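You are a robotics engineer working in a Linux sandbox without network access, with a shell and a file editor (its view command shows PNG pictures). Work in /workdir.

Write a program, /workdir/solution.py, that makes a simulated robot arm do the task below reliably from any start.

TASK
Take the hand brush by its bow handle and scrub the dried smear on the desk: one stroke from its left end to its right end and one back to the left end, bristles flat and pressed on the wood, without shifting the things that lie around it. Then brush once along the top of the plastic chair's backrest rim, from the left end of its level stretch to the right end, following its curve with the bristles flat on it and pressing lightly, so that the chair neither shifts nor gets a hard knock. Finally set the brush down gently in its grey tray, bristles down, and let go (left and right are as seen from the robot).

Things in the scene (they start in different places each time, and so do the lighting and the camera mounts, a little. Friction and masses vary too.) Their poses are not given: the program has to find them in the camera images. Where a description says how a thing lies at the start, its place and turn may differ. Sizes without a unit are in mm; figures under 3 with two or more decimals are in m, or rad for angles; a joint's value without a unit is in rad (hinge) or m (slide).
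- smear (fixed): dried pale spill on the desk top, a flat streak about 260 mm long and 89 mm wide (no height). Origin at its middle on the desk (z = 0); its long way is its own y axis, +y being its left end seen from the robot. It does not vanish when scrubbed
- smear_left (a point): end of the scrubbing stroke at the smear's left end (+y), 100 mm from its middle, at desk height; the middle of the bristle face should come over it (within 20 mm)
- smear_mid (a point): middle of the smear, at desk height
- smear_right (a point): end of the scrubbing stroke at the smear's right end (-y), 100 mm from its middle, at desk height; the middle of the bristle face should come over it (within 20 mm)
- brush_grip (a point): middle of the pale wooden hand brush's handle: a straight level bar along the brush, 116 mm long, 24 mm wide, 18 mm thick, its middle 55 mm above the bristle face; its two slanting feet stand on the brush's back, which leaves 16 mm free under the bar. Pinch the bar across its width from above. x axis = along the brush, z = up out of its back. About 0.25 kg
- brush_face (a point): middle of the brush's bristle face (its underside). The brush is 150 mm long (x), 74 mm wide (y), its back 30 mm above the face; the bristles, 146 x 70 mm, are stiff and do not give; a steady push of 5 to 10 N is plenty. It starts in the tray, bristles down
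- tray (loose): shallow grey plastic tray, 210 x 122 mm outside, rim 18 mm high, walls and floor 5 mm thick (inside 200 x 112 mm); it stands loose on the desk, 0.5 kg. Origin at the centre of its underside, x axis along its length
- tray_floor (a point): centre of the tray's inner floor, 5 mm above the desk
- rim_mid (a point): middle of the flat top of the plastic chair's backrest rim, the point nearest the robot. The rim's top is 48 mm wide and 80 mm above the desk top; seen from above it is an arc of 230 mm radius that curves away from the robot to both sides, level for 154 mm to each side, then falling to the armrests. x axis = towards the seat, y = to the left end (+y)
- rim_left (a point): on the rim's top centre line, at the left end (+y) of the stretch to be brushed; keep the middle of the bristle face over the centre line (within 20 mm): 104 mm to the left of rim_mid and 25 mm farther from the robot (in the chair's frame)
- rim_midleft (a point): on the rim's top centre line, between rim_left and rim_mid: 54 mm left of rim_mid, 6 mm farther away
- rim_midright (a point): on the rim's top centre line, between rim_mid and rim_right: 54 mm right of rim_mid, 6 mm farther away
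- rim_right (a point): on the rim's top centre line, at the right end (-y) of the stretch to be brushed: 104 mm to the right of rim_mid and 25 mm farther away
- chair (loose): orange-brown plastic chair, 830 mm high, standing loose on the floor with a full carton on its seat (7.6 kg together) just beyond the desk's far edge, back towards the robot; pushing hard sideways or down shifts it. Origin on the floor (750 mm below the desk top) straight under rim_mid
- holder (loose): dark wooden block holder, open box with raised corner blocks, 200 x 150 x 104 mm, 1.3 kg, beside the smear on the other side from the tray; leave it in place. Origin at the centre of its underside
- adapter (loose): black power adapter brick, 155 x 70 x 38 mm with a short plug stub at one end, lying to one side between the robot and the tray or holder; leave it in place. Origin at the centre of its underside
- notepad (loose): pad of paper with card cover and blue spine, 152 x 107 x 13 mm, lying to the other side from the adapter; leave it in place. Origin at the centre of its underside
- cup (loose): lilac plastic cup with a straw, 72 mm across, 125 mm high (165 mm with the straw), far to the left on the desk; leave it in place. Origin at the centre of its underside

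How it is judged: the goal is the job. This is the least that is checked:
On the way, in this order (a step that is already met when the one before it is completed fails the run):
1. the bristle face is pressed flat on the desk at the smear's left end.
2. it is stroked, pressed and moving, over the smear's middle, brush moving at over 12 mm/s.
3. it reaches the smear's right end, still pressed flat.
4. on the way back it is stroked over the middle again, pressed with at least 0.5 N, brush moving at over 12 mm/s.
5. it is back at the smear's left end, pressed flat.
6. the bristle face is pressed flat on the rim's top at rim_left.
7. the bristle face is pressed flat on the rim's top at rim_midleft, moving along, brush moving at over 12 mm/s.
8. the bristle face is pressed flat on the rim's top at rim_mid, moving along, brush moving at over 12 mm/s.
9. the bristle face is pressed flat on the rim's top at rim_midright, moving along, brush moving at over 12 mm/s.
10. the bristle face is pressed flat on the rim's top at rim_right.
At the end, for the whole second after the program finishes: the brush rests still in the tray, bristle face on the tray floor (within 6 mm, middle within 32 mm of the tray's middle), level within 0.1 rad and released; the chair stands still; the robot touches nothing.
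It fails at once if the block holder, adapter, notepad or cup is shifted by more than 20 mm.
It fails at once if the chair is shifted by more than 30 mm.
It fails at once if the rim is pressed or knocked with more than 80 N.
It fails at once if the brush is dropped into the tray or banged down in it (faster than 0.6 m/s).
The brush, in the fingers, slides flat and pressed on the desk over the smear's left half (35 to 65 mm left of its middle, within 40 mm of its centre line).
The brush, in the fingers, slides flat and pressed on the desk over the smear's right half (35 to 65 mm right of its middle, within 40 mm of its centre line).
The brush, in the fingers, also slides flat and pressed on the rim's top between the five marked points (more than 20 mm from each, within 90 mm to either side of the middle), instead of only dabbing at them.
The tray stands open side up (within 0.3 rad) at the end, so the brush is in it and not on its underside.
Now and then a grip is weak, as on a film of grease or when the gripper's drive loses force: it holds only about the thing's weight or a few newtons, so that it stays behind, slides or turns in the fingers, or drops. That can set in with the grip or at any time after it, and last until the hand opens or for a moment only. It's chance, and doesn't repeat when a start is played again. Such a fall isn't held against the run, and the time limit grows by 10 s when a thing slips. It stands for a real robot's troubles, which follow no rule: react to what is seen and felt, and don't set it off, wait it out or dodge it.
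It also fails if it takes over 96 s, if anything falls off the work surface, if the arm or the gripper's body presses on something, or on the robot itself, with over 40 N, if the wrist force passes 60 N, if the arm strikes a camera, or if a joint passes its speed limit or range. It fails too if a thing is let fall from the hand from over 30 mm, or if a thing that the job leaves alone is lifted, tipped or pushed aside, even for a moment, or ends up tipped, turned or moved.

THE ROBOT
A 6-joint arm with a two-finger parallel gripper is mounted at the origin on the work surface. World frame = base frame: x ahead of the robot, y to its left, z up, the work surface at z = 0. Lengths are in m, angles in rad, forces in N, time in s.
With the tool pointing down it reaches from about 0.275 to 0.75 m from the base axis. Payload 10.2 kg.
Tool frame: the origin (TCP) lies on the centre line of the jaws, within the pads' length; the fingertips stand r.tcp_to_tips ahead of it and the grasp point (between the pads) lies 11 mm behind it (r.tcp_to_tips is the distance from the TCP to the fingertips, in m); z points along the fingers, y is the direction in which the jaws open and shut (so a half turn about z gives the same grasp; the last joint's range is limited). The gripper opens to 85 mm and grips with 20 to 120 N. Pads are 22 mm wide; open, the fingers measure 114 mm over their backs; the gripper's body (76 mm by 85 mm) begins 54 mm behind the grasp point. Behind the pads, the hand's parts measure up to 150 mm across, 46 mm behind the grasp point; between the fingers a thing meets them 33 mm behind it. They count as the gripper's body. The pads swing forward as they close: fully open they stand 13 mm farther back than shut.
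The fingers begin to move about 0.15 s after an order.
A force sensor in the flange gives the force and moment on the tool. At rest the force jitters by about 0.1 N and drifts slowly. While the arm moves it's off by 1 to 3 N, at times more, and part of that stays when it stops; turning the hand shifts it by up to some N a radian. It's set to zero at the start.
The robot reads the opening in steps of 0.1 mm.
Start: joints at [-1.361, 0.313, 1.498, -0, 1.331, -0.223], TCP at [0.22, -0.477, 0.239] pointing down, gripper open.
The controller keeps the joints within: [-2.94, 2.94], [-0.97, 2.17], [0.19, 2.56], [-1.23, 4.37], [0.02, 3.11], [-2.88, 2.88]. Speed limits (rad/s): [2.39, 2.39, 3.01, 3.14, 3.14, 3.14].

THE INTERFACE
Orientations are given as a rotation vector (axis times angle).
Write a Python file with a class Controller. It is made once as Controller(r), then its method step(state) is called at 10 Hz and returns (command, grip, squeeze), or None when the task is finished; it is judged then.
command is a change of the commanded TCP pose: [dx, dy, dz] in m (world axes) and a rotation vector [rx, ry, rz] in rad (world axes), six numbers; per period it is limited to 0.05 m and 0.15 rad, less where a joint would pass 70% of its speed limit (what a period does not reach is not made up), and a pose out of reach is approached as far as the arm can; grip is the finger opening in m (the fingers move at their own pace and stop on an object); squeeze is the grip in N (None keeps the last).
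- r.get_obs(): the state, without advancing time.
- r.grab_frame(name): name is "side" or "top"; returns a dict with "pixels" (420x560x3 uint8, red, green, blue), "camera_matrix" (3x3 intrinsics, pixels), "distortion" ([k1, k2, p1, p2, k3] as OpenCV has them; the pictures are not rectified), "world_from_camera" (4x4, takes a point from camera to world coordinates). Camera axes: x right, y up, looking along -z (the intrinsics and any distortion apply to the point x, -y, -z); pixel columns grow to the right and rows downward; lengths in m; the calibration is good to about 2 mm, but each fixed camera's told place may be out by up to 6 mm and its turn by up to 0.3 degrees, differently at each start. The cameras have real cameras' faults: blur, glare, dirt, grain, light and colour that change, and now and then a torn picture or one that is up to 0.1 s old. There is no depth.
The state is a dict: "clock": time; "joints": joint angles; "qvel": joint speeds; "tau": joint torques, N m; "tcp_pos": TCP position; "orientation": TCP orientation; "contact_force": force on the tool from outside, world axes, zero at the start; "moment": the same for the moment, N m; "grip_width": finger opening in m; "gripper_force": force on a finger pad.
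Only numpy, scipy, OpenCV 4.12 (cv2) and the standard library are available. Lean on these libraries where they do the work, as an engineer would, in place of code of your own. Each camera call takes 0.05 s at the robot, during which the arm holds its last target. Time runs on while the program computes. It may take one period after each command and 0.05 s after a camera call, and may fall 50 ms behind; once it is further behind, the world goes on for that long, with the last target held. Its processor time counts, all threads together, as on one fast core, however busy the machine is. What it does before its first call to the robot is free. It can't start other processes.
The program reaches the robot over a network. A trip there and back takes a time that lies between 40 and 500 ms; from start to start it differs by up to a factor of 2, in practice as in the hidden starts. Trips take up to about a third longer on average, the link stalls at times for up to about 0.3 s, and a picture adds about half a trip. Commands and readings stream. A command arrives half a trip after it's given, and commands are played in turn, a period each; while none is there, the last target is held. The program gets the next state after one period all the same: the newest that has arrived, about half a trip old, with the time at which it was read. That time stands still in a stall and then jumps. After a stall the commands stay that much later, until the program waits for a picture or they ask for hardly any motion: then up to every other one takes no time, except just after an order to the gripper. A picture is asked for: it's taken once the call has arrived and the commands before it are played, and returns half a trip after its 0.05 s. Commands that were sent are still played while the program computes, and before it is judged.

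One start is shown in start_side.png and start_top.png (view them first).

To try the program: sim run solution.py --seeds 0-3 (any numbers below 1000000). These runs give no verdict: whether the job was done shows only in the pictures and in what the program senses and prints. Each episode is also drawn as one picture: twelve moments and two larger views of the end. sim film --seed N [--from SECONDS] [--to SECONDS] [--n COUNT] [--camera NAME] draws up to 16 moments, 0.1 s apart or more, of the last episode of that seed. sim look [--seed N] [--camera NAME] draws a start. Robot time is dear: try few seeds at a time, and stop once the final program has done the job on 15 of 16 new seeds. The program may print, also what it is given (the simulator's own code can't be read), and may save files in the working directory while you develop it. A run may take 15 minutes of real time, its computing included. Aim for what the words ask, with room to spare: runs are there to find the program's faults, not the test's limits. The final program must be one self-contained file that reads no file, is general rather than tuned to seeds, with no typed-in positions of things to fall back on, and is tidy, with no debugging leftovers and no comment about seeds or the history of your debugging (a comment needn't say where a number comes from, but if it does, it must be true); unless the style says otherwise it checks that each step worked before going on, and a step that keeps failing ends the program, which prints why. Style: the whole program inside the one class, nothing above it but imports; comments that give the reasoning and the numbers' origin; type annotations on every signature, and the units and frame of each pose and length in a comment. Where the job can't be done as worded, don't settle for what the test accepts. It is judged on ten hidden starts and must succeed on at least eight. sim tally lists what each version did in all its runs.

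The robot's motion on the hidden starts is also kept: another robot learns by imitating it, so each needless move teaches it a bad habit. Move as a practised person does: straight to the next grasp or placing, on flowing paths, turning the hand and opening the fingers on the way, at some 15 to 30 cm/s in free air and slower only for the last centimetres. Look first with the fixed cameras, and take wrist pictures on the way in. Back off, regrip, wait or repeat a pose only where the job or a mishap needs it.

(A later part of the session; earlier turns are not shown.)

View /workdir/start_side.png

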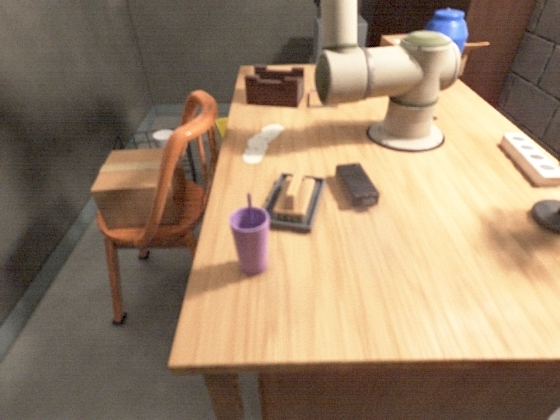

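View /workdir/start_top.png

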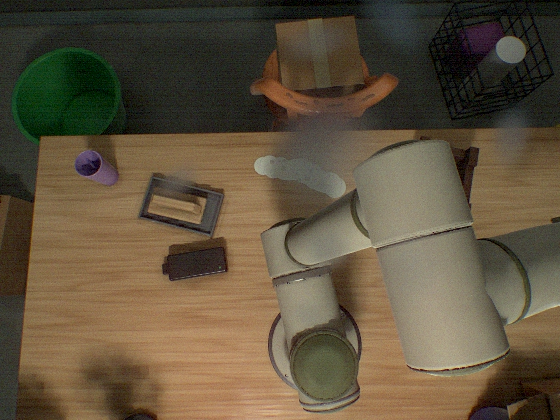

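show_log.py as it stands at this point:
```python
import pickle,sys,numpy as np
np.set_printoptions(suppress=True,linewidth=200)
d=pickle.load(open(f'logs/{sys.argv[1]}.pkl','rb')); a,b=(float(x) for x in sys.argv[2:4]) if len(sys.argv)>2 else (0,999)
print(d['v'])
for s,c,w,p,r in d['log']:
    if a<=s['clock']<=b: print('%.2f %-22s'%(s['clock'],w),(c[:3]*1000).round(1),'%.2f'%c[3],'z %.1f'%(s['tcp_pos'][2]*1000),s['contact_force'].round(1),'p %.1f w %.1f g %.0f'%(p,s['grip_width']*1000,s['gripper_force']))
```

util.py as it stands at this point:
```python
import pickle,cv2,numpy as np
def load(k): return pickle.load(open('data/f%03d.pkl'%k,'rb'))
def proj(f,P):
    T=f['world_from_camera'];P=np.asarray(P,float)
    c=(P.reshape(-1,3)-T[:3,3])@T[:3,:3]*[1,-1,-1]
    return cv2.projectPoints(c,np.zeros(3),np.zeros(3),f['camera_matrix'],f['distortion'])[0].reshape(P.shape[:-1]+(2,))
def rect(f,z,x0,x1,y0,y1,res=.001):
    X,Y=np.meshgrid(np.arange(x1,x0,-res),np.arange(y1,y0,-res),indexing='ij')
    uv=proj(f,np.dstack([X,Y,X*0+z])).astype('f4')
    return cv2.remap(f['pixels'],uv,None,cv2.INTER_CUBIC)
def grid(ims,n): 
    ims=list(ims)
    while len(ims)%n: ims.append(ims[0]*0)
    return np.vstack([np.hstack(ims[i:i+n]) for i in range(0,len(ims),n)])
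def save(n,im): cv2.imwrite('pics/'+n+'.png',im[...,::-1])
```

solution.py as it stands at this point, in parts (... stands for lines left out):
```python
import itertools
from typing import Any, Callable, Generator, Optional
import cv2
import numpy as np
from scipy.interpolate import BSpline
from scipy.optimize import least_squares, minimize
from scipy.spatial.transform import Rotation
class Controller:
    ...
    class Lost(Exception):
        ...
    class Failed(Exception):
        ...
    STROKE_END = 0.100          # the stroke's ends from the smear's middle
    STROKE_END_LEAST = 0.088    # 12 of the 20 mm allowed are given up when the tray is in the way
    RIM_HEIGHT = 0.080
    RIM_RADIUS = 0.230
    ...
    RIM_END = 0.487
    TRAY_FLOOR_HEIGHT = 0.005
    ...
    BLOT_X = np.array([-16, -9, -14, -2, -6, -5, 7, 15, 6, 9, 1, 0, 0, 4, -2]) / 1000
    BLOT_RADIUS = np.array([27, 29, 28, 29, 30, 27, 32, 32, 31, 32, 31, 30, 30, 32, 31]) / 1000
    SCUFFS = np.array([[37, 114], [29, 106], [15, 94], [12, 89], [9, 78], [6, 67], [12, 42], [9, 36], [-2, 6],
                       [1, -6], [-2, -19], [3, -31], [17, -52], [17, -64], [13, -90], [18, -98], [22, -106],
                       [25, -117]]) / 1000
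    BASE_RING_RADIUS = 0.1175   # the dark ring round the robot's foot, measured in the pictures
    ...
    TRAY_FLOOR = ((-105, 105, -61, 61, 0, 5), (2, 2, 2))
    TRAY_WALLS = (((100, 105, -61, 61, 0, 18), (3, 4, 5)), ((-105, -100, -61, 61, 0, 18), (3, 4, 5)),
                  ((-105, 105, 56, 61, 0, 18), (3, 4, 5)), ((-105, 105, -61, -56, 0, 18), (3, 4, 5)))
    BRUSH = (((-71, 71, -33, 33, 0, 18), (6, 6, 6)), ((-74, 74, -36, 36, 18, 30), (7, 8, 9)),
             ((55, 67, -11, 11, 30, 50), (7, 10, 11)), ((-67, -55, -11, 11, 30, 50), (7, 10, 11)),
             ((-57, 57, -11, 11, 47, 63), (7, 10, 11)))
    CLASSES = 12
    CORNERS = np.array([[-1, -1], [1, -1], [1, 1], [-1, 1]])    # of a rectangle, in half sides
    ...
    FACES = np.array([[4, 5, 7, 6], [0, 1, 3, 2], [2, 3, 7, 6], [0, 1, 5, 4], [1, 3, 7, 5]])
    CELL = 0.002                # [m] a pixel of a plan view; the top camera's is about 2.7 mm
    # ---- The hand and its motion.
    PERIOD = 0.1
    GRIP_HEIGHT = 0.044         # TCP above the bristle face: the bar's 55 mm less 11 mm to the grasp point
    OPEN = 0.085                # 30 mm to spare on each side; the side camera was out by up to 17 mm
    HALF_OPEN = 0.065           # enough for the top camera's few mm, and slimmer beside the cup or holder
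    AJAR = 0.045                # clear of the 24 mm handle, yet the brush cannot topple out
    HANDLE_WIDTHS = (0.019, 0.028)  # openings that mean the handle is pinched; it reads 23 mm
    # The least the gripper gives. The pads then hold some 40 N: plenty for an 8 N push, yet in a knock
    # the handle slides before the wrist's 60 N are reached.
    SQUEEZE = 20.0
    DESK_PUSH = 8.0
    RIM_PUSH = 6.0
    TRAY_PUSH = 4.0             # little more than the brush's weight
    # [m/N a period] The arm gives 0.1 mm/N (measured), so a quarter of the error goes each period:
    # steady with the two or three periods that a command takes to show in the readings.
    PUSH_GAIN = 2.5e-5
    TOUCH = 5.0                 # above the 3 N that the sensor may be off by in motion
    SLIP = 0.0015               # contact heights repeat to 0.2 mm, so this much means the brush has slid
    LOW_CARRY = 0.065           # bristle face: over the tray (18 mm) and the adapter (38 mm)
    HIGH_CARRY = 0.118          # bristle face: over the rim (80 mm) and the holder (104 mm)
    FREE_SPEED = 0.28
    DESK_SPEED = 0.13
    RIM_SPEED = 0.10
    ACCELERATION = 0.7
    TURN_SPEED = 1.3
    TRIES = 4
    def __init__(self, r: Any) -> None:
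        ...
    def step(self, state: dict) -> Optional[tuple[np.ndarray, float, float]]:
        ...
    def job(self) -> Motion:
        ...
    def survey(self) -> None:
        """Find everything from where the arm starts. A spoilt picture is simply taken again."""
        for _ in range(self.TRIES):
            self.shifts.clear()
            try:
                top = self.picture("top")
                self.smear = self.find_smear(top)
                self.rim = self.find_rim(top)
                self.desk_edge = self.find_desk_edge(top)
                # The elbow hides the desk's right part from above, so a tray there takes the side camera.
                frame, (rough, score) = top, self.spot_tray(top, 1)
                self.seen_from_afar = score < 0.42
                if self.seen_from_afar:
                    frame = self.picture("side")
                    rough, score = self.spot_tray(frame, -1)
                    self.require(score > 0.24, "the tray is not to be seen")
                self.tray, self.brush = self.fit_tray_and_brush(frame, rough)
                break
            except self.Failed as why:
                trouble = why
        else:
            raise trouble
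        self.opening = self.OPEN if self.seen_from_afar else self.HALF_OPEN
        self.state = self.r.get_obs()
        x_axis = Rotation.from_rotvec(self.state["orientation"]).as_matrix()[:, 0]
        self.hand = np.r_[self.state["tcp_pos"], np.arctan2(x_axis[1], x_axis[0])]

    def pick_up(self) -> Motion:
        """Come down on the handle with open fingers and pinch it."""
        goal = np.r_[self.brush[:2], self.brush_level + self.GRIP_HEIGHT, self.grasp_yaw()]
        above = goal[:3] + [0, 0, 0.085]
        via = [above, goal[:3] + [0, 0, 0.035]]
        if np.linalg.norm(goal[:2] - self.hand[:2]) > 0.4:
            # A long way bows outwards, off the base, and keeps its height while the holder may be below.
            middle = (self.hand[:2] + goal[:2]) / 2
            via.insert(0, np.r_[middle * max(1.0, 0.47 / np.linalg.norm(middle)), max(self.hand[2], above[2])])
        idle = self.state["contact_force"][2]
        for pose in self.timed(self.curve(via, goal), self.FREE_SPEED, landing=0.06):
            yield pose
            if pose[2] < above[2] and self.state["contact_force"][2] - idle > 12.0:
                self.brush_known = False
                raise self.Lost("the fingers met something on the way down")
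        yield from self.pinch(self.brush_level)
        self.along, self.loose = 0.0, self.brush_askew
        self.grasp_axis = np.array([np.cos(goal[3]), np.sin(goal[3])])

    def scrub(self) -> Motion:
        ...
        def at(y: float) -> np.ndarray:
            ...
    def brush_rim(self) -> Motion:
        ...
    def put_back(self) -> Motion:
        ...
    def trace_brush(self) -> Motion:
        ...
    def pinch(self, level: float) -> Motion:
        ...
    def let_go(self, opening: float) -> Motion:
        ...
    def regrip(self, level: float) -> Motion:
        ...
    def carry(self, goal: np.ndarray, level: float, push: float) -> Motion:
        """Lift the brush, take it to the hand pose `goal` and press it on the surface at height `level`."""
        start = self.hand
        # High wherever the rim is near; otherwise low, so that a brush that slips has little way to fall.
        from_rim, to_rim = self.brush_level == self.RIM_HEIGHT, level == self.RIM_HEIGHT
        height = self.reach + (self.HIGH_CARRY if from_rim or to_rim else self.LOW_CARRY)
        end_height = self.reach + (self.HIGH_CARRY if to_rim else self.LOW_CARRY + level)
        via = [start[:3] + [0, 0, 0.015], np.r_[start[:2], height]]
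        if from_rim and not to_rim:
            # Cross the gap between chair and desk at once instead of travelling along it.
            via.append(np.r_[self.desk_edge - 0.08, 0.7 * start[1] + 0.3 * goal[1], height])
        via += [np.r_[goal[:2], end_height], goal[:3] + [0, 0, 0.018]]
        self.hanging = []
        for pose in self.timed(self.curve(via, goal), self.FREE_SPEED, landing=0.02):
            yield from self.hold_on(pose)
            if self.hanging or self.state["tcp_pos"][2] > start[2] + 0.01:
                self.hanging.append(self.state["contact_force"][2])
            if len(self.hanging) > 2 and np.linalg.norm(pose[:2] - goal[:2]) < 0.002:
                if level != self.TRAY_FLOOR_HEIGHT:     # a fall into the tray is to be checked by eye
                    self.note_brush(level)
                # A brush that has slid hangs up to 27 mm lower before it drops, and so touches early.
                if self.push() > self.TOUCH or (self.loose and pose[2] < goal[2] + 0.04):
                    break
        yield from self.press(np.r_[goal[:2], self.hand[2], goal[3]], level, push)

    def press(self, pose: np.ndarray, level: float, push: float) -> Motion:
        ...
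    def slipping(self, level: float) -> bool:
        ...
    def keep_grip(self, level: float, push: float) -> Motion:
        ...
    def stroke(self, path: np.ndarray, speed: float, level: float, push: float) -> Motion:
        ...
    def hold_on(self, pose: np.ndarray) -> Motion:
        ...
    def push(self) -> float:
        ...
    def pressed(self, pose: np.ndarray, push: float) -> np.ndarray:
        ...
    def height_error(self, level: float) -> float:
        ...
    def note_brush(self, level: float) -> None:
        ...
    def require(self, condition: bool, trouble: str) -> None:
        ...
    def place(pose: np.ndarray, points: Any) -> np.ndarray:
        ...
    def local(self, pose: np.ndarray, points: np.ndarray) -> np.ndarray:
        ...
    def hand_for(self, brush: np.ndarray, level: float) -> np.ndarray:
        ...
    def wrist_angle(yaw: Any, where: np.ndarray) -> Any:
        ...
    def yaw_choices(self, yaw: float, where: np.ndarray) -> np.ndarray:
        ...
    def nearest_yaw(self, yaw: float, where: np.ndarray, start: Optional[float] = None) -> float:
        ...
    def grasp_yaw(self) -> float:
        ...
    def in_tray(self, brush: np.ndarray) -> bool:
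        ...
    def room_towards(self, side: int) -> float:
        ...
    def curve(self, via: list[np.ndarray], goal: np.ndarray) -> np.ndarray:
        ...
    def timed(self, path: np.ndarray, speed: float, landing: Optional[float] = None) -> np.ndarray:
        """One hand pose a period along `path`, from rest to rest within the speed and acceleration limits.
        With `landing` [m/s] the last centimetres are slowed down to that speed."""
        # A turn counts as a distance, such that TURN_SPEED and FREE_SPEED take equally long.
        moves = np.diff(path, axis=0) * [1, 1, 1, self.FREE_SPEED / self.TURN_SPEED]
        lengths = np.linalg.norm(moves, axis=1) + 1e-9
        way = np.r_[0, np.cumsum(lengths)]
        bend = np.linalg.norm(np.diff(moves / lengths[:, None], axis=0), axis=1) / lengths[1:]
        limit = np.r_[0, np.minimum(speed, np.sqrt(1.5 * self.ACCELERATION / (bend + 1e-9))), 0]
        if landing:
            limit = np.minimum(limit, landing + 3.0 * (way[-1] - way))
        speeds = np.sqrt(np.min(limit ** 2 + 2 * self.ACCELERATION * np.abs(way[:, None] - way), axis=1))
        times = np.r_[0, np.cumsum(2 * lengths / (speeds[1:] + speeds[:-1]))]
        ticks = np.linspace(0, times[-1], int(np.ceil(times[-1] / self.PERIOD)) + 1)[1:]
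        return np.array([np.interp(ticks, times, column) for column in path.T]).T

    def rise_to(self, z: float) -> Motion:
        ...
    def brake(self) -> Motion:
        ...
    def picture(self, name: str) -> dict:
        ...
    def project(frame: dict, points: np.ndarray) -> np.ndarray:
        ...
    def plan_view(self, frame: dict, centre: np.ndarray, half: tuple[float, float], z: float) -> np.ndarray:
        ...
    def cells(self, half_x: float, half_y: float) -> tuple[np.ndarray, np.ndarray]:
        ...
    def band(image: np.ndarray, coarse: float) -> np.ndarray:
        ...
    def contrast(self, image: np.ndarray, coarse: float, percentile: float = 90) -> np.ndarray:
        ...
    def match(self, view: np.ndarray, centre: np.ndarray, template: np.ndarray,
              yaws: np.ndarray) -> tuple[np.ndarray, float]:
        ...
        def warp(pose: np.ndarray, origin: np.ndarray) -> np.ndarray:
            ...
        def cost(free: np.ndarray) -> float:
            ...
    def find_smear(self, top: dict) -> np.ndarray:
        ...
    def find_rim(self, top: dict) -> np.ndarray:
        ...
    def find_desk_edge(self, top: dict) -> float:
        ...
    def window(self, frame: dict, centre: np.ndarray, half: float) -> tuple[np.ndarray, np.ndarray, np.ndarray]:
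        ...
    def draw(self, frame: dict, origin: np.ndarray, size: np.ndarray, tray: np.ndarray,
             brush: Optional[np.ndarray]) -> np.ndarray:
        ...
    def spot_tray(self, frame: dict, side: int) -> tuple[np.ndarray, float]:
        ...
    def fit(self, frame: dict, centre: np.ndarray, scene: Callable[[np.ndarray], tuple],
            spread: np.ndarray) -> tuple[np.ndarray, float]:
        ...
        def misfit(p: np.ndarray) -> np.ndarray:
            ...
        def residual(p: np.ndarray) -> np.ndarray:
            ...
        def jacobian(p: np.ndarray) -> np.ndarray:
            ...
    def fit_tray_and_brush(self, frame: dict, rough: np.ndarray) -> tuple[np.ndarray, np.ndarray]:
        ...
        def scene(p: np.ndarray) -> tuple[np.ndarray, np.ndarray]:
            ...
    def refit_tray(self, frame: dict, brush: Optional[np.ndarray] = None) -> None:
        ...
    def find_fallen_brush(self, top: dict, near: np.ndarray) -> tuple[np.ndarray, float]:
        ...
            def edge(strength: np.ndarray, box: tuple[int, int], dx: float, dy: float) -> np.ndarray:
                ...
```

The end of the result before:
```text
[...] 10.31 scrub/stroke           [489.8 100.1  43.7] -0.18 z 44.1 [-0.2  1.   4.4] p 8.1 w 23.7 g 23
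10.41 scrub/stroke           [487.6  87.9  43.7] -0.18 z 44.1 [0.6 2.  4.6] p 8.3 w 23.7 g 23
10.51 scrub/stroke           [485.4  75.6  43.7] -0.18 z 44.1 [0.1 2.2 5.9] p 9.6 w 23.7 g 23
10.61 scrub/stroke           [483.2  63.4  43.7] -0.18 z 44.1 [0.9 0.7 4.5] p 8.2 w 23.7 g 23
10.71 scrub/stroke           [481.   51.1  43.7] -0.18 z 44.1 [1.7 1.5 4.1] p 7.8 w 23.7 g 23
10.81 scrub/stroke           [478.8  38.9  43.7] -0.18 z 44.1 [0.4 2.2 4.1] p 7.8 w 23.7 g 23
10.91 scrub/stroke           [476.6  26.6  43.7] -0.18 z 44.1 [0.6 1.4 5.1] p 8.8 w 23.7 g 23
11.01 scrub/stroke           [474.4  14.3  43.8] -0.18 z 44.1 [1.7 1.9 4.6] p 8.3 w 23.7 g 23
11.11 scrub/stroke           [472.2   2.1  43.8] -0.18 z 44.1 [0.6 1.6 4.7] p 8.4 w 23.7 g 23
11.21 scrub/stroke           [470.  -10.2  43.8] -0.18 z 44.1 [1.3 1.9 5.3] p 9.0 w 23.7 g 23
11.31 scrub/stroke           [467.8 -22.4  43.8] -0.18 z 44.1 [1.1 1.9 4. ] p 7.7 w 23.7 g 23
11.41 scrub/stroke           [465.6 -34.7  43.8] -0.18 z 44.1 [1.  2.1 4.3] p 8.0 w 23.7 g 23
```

```bash
cd /workdir; python3 show_log.py s1 16 25
```

View /workdir/pics/film_65_8.png

```text
{'smear': array([ 0.46289322,  0.03397872, -0.20249361]), 'rim': array([0.6462036 , 0.01252918, 0.12627768]), 'tray': array([ 0.45355061, -0.37408786, -0.06018649]), 'brush': array([ 0.68628607, -0.09088079,  0.61327768]), 'along': 0.0, 'desk_edge': 0.5905484066451412, 'shifts': {'top': array([1.49504502, 0.81334868]), 'side': array([-0.23126099, -2.76816623])}}
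16.02 brush_rim/stroke       [641.7  -6.5 124.5] 0.20 z 124.9 [-1.5  4.9  3.5] p 5.7 w 23.7 g 22
16.12 brush_rim/stroke       [643.2 -13.7 124.5] 0.23 z 124.9 [-2.7  5.1  3.7] p 5.9 w 23.7 g 22
16.22 brush_rim/stroke       [645.1 -20.8 124.5] 0.27 z 124.9 [-2.   4.7  4.4] p 6.6 w 23.7 g 22
16.32 brush_rim/stroke       [647.1 -27.8 124.5] 0.30 z 124.9 [-2.2  4.3  4.2] p 6.4 w 23.7 g 22
16.42 brush_rim/stroke       [649.3 -34.8 124.5] 0.33 z 124.9 [-2.5  4.9  3.6] p 5.8 w 23.7 g 22
16.52 brush_rim/stroke       [651.8 -41.7 124.5] 0.36 z 124.9 [-2.3  4.7  4.3] p 6.5 w 23.7 g 22
16.62 brush_rim/stroke       [654.5 -48.6 124.5] 0.39 z 124.9 [-2.2  5.1  4.7] p 6.9 w 23.7 g 22
16.72 brush_rim/stroke       [657.4 -55.3 124.6] 0.42 z 124.9 [-2.   4.8  4.7] p 6.9 w 23.7 g 22
16.82 brush_rim/stroke       [660.5 -62.  124.6] 0.45 z 124.9 [-1.9  4.   5.2] p 7.4 w 23.7 g 22
16.92 brush_rim/stroke       [663.8 -68.5 124.6] 0.48 z 124.9 [-2.3  4.2  4.7] p 6.9 w 23.7 g 22
17.02 brush_rim/stroke       [667.3 -75.  124.7] 0.51 z 124.9 [-1.6  3.1  5.4] p 7.6 w 23.7 g 22
17.12 brush_rim/stroke       [670.9 -81.3 124.7] 0.54 z 124.9 [-1.7  4.6  4.8] p 7.0 w 23.7 g 22
17.22 brush_rim/stroke       [674.8 -87.5 124.7] 0.57 z 124.9 [-1.6  3.6  4.9] p 7.1 w 23.7 g 22
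17.32 brush_rim/stroke       [678.6 -93.1 124.7] 0.60 z 124.9 [-1.4  2.9  3.7] p 5.9 w 23.7 g 22
17.42 brush_rim/stroke       [680.1 -95.3 124.7] 0.61 z 124.9 [-0.4  2.9  4.7] p 6.8 w 23.7 g 22
17.52 put_back/carry         [680.1 -95.3 128.2] 0.61 z 124.9 [-1.7  2.1  3.8] p 0.0 w 23.7 g 22
17.60 put_back/carry         [680.1 -95.3 138.7] 0.61 z 124.9 [-2.9  1.5  3.6] p 0.0 w 23.7 g 22
17.60 put_back/carry         [680.1 -95.3 149.8] 0.61 z 124.9 [-2.9  1.5  3.6] p 0.0 w 23.7 g 22
17.82 put_back/carry         [677.  -96.8 155.3] 0.61 z 129.6 [ 1.2  0.5 -5.2] p 0.0 w 23.7 g 21
17.92 put_back/carry         [ 665.6 -102.4  158.9] 0.61 z 142.0 [ 0.4 -0.5 -0.9] p 0.0 w 34.4 g 0
18.02 put_back/carry         [ 647.8 -111.2  161.2] 0.60 z 153.9 [2.  0.5 1.4] p 1.1 w 24.2 g 0
18.12 trace_brush/brake      [ 637.1 -116.5  162.6] 0.59 z 158.6 [ 4.7 -0.5  1.3] p 1.1 w 9.2 g 0
18.22 trace_brush/brake      [ 632.6 -118.6  163.2] 0.59 z 160.9 [ 4.1 -1.9  0.4] p 0.2 w 0.0 g 0
18.32 trace_brush/rise_to    [ 632.6 -118.6  165.6] 0.59 z 162.6 [-2.6 -0.6 -0.6] p -0.8 w 0.0 g 0
18.42 trace_brush/rise_to    [ 632.6 -118.6  171.6] 0.59 z 163.9 [-1.5  0.  -0.3] p -0.5 w 0.0 g 0
18.52 trace_brush/rise_to    [ 632.6 -118.6  174. ] 0.59 z 164.5 [-1.2  0.1 -0.3] p -0.6 w 10.9 g 0
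18.62 trace_brush/let_go     [ 632.6 -118.6  174. ] 0.59 z 167.4 [ 1.5 -0.1 -0.3] p -0.5 w 25.7 g 0
18.72 pick_up                [ 635.  -117.4  175.5] 0.59 z 173.3 [ 1.  -0.2  0.4] p 0.2 w 40.7 g 0
18.82 pick_up                [ 642.1 -113.7  180. ] 0.59 z 175.1 [0.7 0.3 0.4] p 0.1 w 55.6 g 0
18.92 pick_up                [ 654.2 -107.5  186.8] 0.60 z 174.5 [-0.6  0.4 -1.1] p -1.3 w 64.9 g 0
19.02 pick_up                [669.5 -99.6 193.2] 0.61 z 176.3 [-1.7 -0.4 -0.8] p -1.0 w 75.3 g 0
19.12 pick_up                [680.8 -93.7 193.8] 0.61 z 181.7 [-2.1 -0.4 -0.6] p -0.9 w 84.9 g 0
19.22 pick_up                [685.9 -91.1 187.7] 0.61 z 189.0 [-1.5  0.5 -0.7] p -0.9 w 85.0 g 0
19.32 pick_up                [686.3 -90.9 174.3] 0.61 z 194.7 [ 2.9 -0.2  1.7] p 1.4 w 85.0 g 0
19.42 pick_up                [686.3 -90.9 157.5] 0.61 z 193.3 [2.7 0.2 2.7] p 2.5 w 85.0 g 0
19.52 pick_up                [686.3 -90.9 144.4] 0.61 z 184.2 [3.9 0.2 1.8] p 1.6 w 85.0 g 0
19.62 pick_up                [686.3 -90.9 134.5] 0.61 z 168.2 [-0.9  1.9  0.8] p 0.6 w 85.0 g 0
19.72 pick_up                [686.3 -90.9 127.1] 0.61 z 150.6 [0.4 0.8 0.7] p 0.5 w 85.0 g 0
19.82 pick_up                [686.3 -90.9 124. ] 0.61 z 138.3 [ 0.4 -0.4 -0.3] p -0.6 w 85.0 g 0
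19.92 pick_up/pinch          [686.3 -90.9 124. ] 0.61 z 130.1 [1.1 0.1 0.4] p 0.2 w 85.0 g 0
20.02 pick_up/pinch          [686.3 -90.9 124. ] 0.61 z 124.4 [ 1.2  0.  -0.9] p -1.1 w 85.0 g 0
20.12 pick_up/pinch          [686.3 -90.9 124. ] 0.61 z 123.1 [0.6 0.  0. ] p -0.2 w 85.0 g 0
20.22 pick_up/pinch          [686.3 -90.9 124. ] 0.61 z 124.2 [0.8 0.2 0. ] p -0.2 w 85.0 g 0
20.32 pick_up/pinch          [686.3 -90.9 124. ] 0.61 z 124.7 [ 0.9 -0.3  0. ] p -0.2 w 75.0 g 0
20.42 pick_up/pinch          [686.3 -90.9 124. ] 0.61 z 124.8 [ 1.  -0.3 -0.2] p -0.4 w 61.1 g 0
20.52 pick_up/pinch          [686.3 -90.9 124. ] 0.61 z 124.8 [ 1.  -0.8 -0.2] p -0.4 w 46.1 g 0
20.62 pick_up/pinch          [686.3 -90.9 124. ] 0.61 z 124.8 [ 0.9 -0.5 -0.1] p -0.3 w 30.3 g 0
20.72 pick_up/pinch          [686.3 -90.9 124. ] 0.61 z 125.0 [ 1.6 -0.9  1.7] p 1.4 w 23.7 g 23
20.82 put_back/carry         [686.3 -90.9 127.3] 0.61 z 125.0 [ 0.9 -0.3  0.2] p 0.0 w 23.7 g 23
20.92 put_back/carry         [686.3 -90.9 137.2] 0.61 z 125.4 [ 1.2 -0.2 -2.4] p 0.0 w 23.7 g 21
21.02 put_back/carry         [686.3 -90.9 148.6] 0.61 z 129.9 [ 1.  -0.8 -1.9] p 0.0 w 23.8 g 7
21.12 put_back/carry         [684.1 -91.9 154.5] 0.61 z 141.3 [-0.3  0.3 -2. ] p 0.0 w 23.8 g 5
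21.22 put_back/carry         [674.  -96.8 158.3] 0.61 z 153.0 [ 2.7 -0.8  1.1] p 1.6 w 21.6 g 0
21.32 trace_brush/brake      [667.9 -99.8 160.6] 0.61 z 157.9 [3.9 0.  1.3] p 1.7 w 5.5 g 0
21.42 trace_brush/brake      [ 665.4 -101.   161.5] 0.61 z 160.4 [-0.5  0.1 -1. ] p -0.6 w 0.0 g 0
21.52 trace_brush/rise_to    [ 665.4 -101.   164.3] 0.61 z 162.0 [-0.8 -0.4 -0.7] p -0.3 w 0.0 g 0
21.62 trace_brush/rise_to    [ 665.4 -101.   171.2] 0.61 z 162.7 [-0.6 -0.1 -1.5] p -1.0 w 10.9 g 0
21.72 trace_brush/rise_to    [ 665.4 -101.   174. ] 0.61 z 166.0 [ 0.   0.  -0.8] p -0.3 w 25.7 g 0
21.82 pick_up                [ 666.9 -100.3  176.5] 0.61 z 173.0 [1.1 0.1 0.8] p 1.3 w 40.7 g 0
21.92 pick_up                [671.6 -98.  183.7] 0.61 z 175.6 [-0.5 -0.5 -0.2] p 0.2 w 55.6 g 0
22.02 pick_up                [678.7 -94.5 192.4] 0.61 z 177.9 [ 1.9 -1.8 -2.3] p -1.9 w 64.9 g 0
22.12 pick_up                [684. -92. 194.] 0.61 z 185.6 [-0.3 -1.6 -1.1] p -0.7 w 75.3 g 0
22.22 pick_up                [686.2 -90.9 186.8] 0.61 z 194.4 [ 0.4 -0.2  2.8] p 3.2 w 84.9 g 0
22.32 pick_up                [686.3 -90.9 173.1] 0.61 z 194.6 [0.7 0.5 3.3] p 3.8 w 85.0 g 0
22.42 pick_up                [686.3 -90.9 156.6] 0.61 z 184.6 [0.6 1.3 2.6] p 3.0 w 85.0 g 0
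22.52 pick_up                [686.3 -90.9 143.9] 0.61 z 168.3 [0.7 1.2 0.2] p 0.6 w 85.0 g 0
22.62 pick_up                [686.3 -90.9 134.3] 0.61 z 150.7 [ 0.9 -0.  -1.5] p -1.0 w 85.0 g 0
22.72 pick_up                [686.3 -90.9 127. ] 0.61 z 138.4 [ 1.1  0.  -1.6] p -1.1 w 85.0 g 0
22.82 pick_up                [686.3 -90.9 124. ] 0.61 z 130.2 [ 0.8 -1.1 -0.8] p -0.3 w 85.0 g 0
22.92 pick_up/pinch          [686.3 -90.9 124. ] 0.61 z 124.5 [ 0.6 -0.1 -1.6] p -1.2 w 85.0 g 0
23.02 pick_up/pinch          [686.3 -90.9 124. ] 0.61 z 123.0 [ 0.6 -0.  -0.9] p -0.5 w 85.0 g 0
23.12 pick_up/pinch          [686.3 -90.9 124. ] 0.61 z 124.1 [0.8 0.3 0.6] p 1.0 w 85.0 g 0
23.22 pick_up/pinch          [686.3 -90.9 124. ] 0.61 z 124.7 [0.9 0.4 0.5] p 0.9 w 76.2 g 0
23.32 pick_up/pinch          [686.3 -90.9 124. ] 0.61 z 124.8 [ 1.  -0.1 -0.1] p 0.4 w 62.2 g 0
23.42 pick_up/pinch          [686.3 -90.9 124. ] 0.61 z 124.8 [1.  0.1 0.1] p 0.6 w 47.4 g 0
23.52 pick_up/pinch          [686.3 -90.9 124. ] 0.61 z 124.8 [ 1.   0.2 -0.1] p 0.4 w 31.7 g 0
23.62 pick_up/pinch          [686.3 -90.9 124. ] 0.61 z 124.9 [0.7 0.7 0.4] p 0.9 w 23.6 g 26
23.72 put_back/carry         [686.3 -90.9 127.3] 0.61 z 124.9 [0.4 0.6 0.4] p 0.0 w 23.6 g 26
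23.82 put_back/carry         [686.3 -90.9 137.2] 0.61 z 125.1 [ 1.3 -0.6 -3.9] p 0.0 w 23.6 g 25
23.92 put_back/carry         [686.3 -90.9 148.6] 0.61 z 128.8 [ 0.5 -0.6 -6. ] p 0.0 w 23.6 g 25
24.02 put_back/carry         [684.1 -91.9 154.4] 0.61 z 139.9 [ 0.7 -1.2 -3. ] p 0.0 w 23.6 g 25
24.12 put_back/carry         [674.  -96.8 158.2] 0.61 z 152.1 [ 1.  -0.2  0.5] p 1.7 w 23.6 g 25
24.22 put_back/carry         [ 657.5 -104.8  160.7] 0.60 z 157.5 [ 0.6  2.8 -2.2] p 0.0 w 23.6 g 25
24.32 put_back/carry         [ 635.5 -115.4  162.2] 0.58 z 160.0 [ 1.   1.9 -1.7] p 0.3 w 23.6 g 25
24.42 put_back/carry         [ 612.1 -126.8  162.8] 0.54 z 161.9 [ 0.1  3.  -1.8] p 0.0 w 23.6 g 25
24.52 put_back/carry         [ 589.5 -137.9  162.8] 0.49 z 163.1 [ 1.7  0.5 -1.5] p 0.3 w 23.6 g 25
24.62 put_back/carry         [ 568.5 -150.6  162.1] 0.44 z 163.6 [ 3.3  1.  -2.2] p -0.4 w 23.6 g 25
24.72 put_back/carry         [ 549.5 -165.3  160.6] 0.38 z 163.5 [ 2.5  1.  -3.4] p -1.4 w 23.6 g 25
24.82 put_back/carry         [ 532.6 -181.7  158.3] 0.32 z 162.7 [ 0.9  0.1 -1.1] p 0.7 w 23.6 g 25
24.92 put_back/carry         [ 517.9 -199.7  155.2] 0.25 z 161.0 [ 1.   0.7 -1.3] p 0.5 w 23.6 g 25
```

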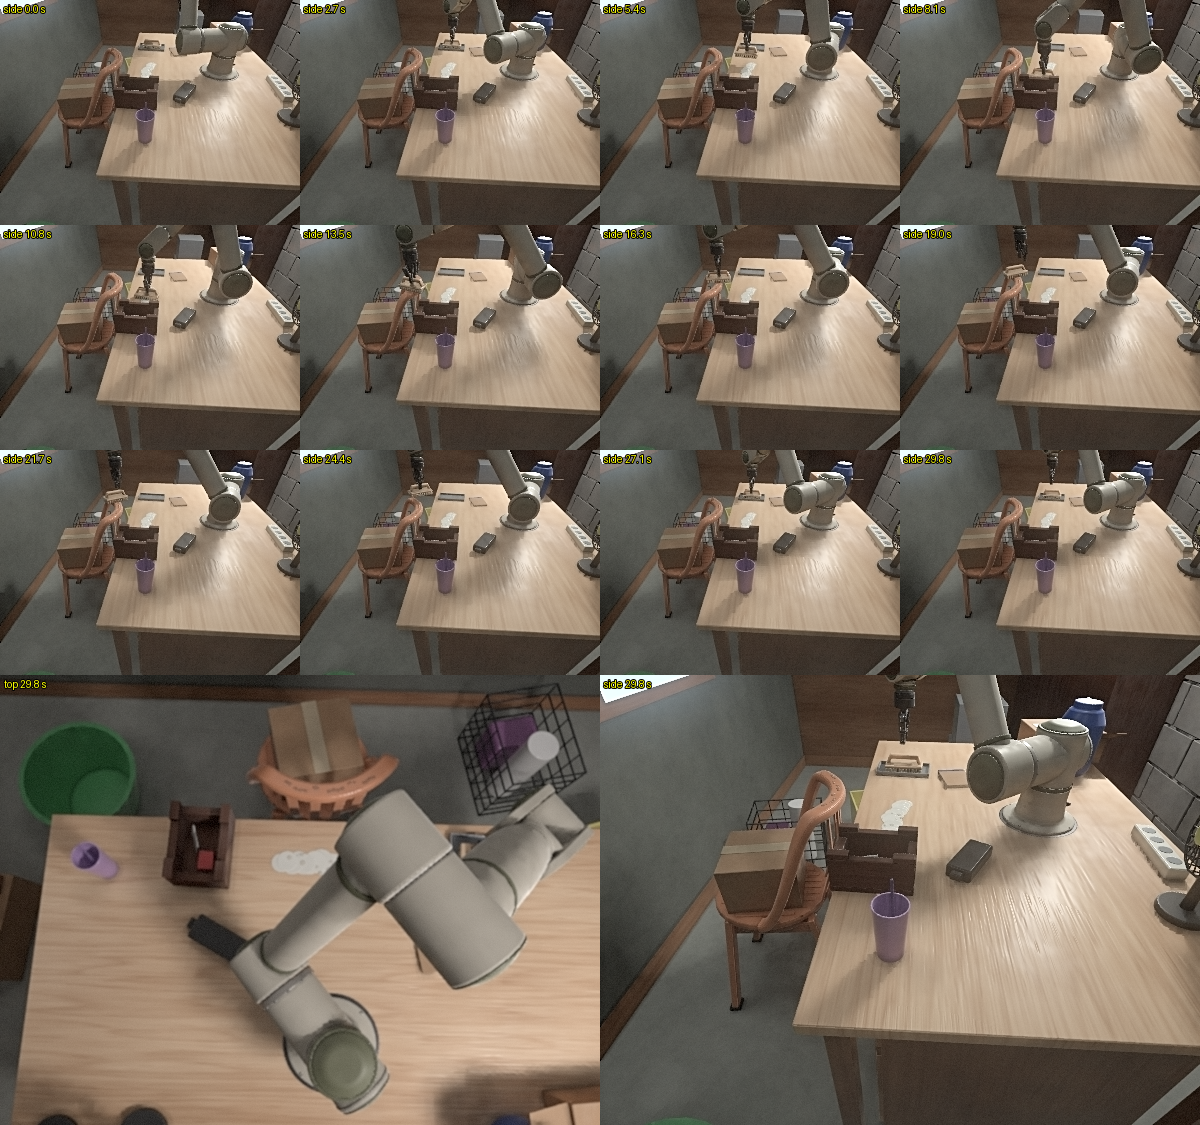

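```bash
cd /workdir; python3 - <<'E'
s=open('solution.py').read()
def rep(a,b):
    global s
    assert s.count(a)==1,(s.count(a),a); s=s.replace(a,b)
rep("limit = np.minimum(limit, landing + 3.0 * (way[-1] - way))","limit = np.minimum(limit, np.interp(way[-1] - way, [0, 0.02, 0.06], [landing, 2 * landing, speed]))")
rep("With `landing` [m/s] the last centimetres are slowed down to that speed.","With `landing` [m/s] the last 2 cm are slowed down from twice that speed to it.")
rep("""    # The least the gripper gives. The pads then hold some 40 N: plenty for an 8 N push, yet in a knock
    # the handle slides before the wrist's 60 N are reached.
    SQUEEZE = 20.0
""","""    SQUEEZE = 20.0              # the gripper's least: plenty for an 8 N push, and the kindest in a knock
""")
rep("        via = [start[:3] + [0, 0, 0.015], np.r_[start[:2], height]]","        # Straight up at first: should the brush stay behind, the fingertips clear its bar after 28 mm.\n        via = [start[:3] + [0, 0, 0.028], np.r_[start[:2], height]]")
rep("        above = goal[:3] + [0, 0, 0.085]\n","        above = goal[:3] + [0, 0, np.clip(self.hand[2] - goal[2], 0.05, 0.085)]\n")
rep("score < 0.42","score < 0.37")
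open('solution.py','w').write(s)
E
cat > tear.py <<'E'
from util import *; from solution import Controller
np.set_printoptions(suppress=True,linewidth=200,precision=1)
class R:
    def __init__(s,d,i): s.d=d; s.i=i
    def grab_frame(s,n): return s.d[n][s.i]
    def get_obs(s): return dict(tcp_pos=np.array([.22,-.477,.239]),orientation=np.array([-3.067,-.674,0]))
W=[]
for k in range(32):
    d=load(k); o=[]
    for i in (0,1):
        c=Controller(R(d,i)); c.survey(); o.append(np.r_[c.smear,c.rim,c.brush])
    e=(o[0]-o[1])*1000
    if abs(e[[0,1,3,4,6,7]]).max()>2: print(k,e)
    for n in('top','side'):
        a,b=[cv2.GaussianBlur(f['pixels'].astype('f4').mean(2),(0,0),1.5) for f in d[n]]; a*=b.mean()/a.mean()
        r=abs(a-b).mean(1); W.append((round(float(r.max()/np.median(r)),1),round(float(r.max()),1),k,n))
print(sorted(W)[-6:])
w=sorted(W,key=lambda w:w[1])[-2:]; print(w)
save('a',grid([load(k)[n][i]['pixels'] for _,_,k,n in w for i in(0,1)],2))
E
python3 tear.py
```

View /workdir/pics/a.png

```text
4 [  0.    0.    0.2  -0.    0.2  -0.3   2.    2.9 -32.6]
Traceback (most recent call last):
  File "/workdir/tear.py", line 11, in <module>
    c=Controller(R(d,i)); c.survey(); o.append(np.r_[c.smear,c.rim,c.brush])
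                          ~~~~~~~~^^
  File "/workdir/solution.py", line 165, in survey
    raise trouble
  File "/workdir/solution.py", line 151, in survey
    self.rim = self.find_rim(top)
               ~~~~~~~~~~~~~^^^^^
  File "/workdir/solution.py", line 633, in find_rim
    self.require(score > 0.24, "the chair's rim is not to be seen")   # true matches scored 0.36 and more
    ~~~~~~~~~~~~^^^^^^^^^^^^^^^^^^^^^^^^^^^^^^^^^^^^^^^^^^^^^^^^^^^
  File "/workdir/solution.py", line 427, in require
    raise self.Failed(trouble)
solution.Controller.Failed: the chair's rim is not to be seen
```

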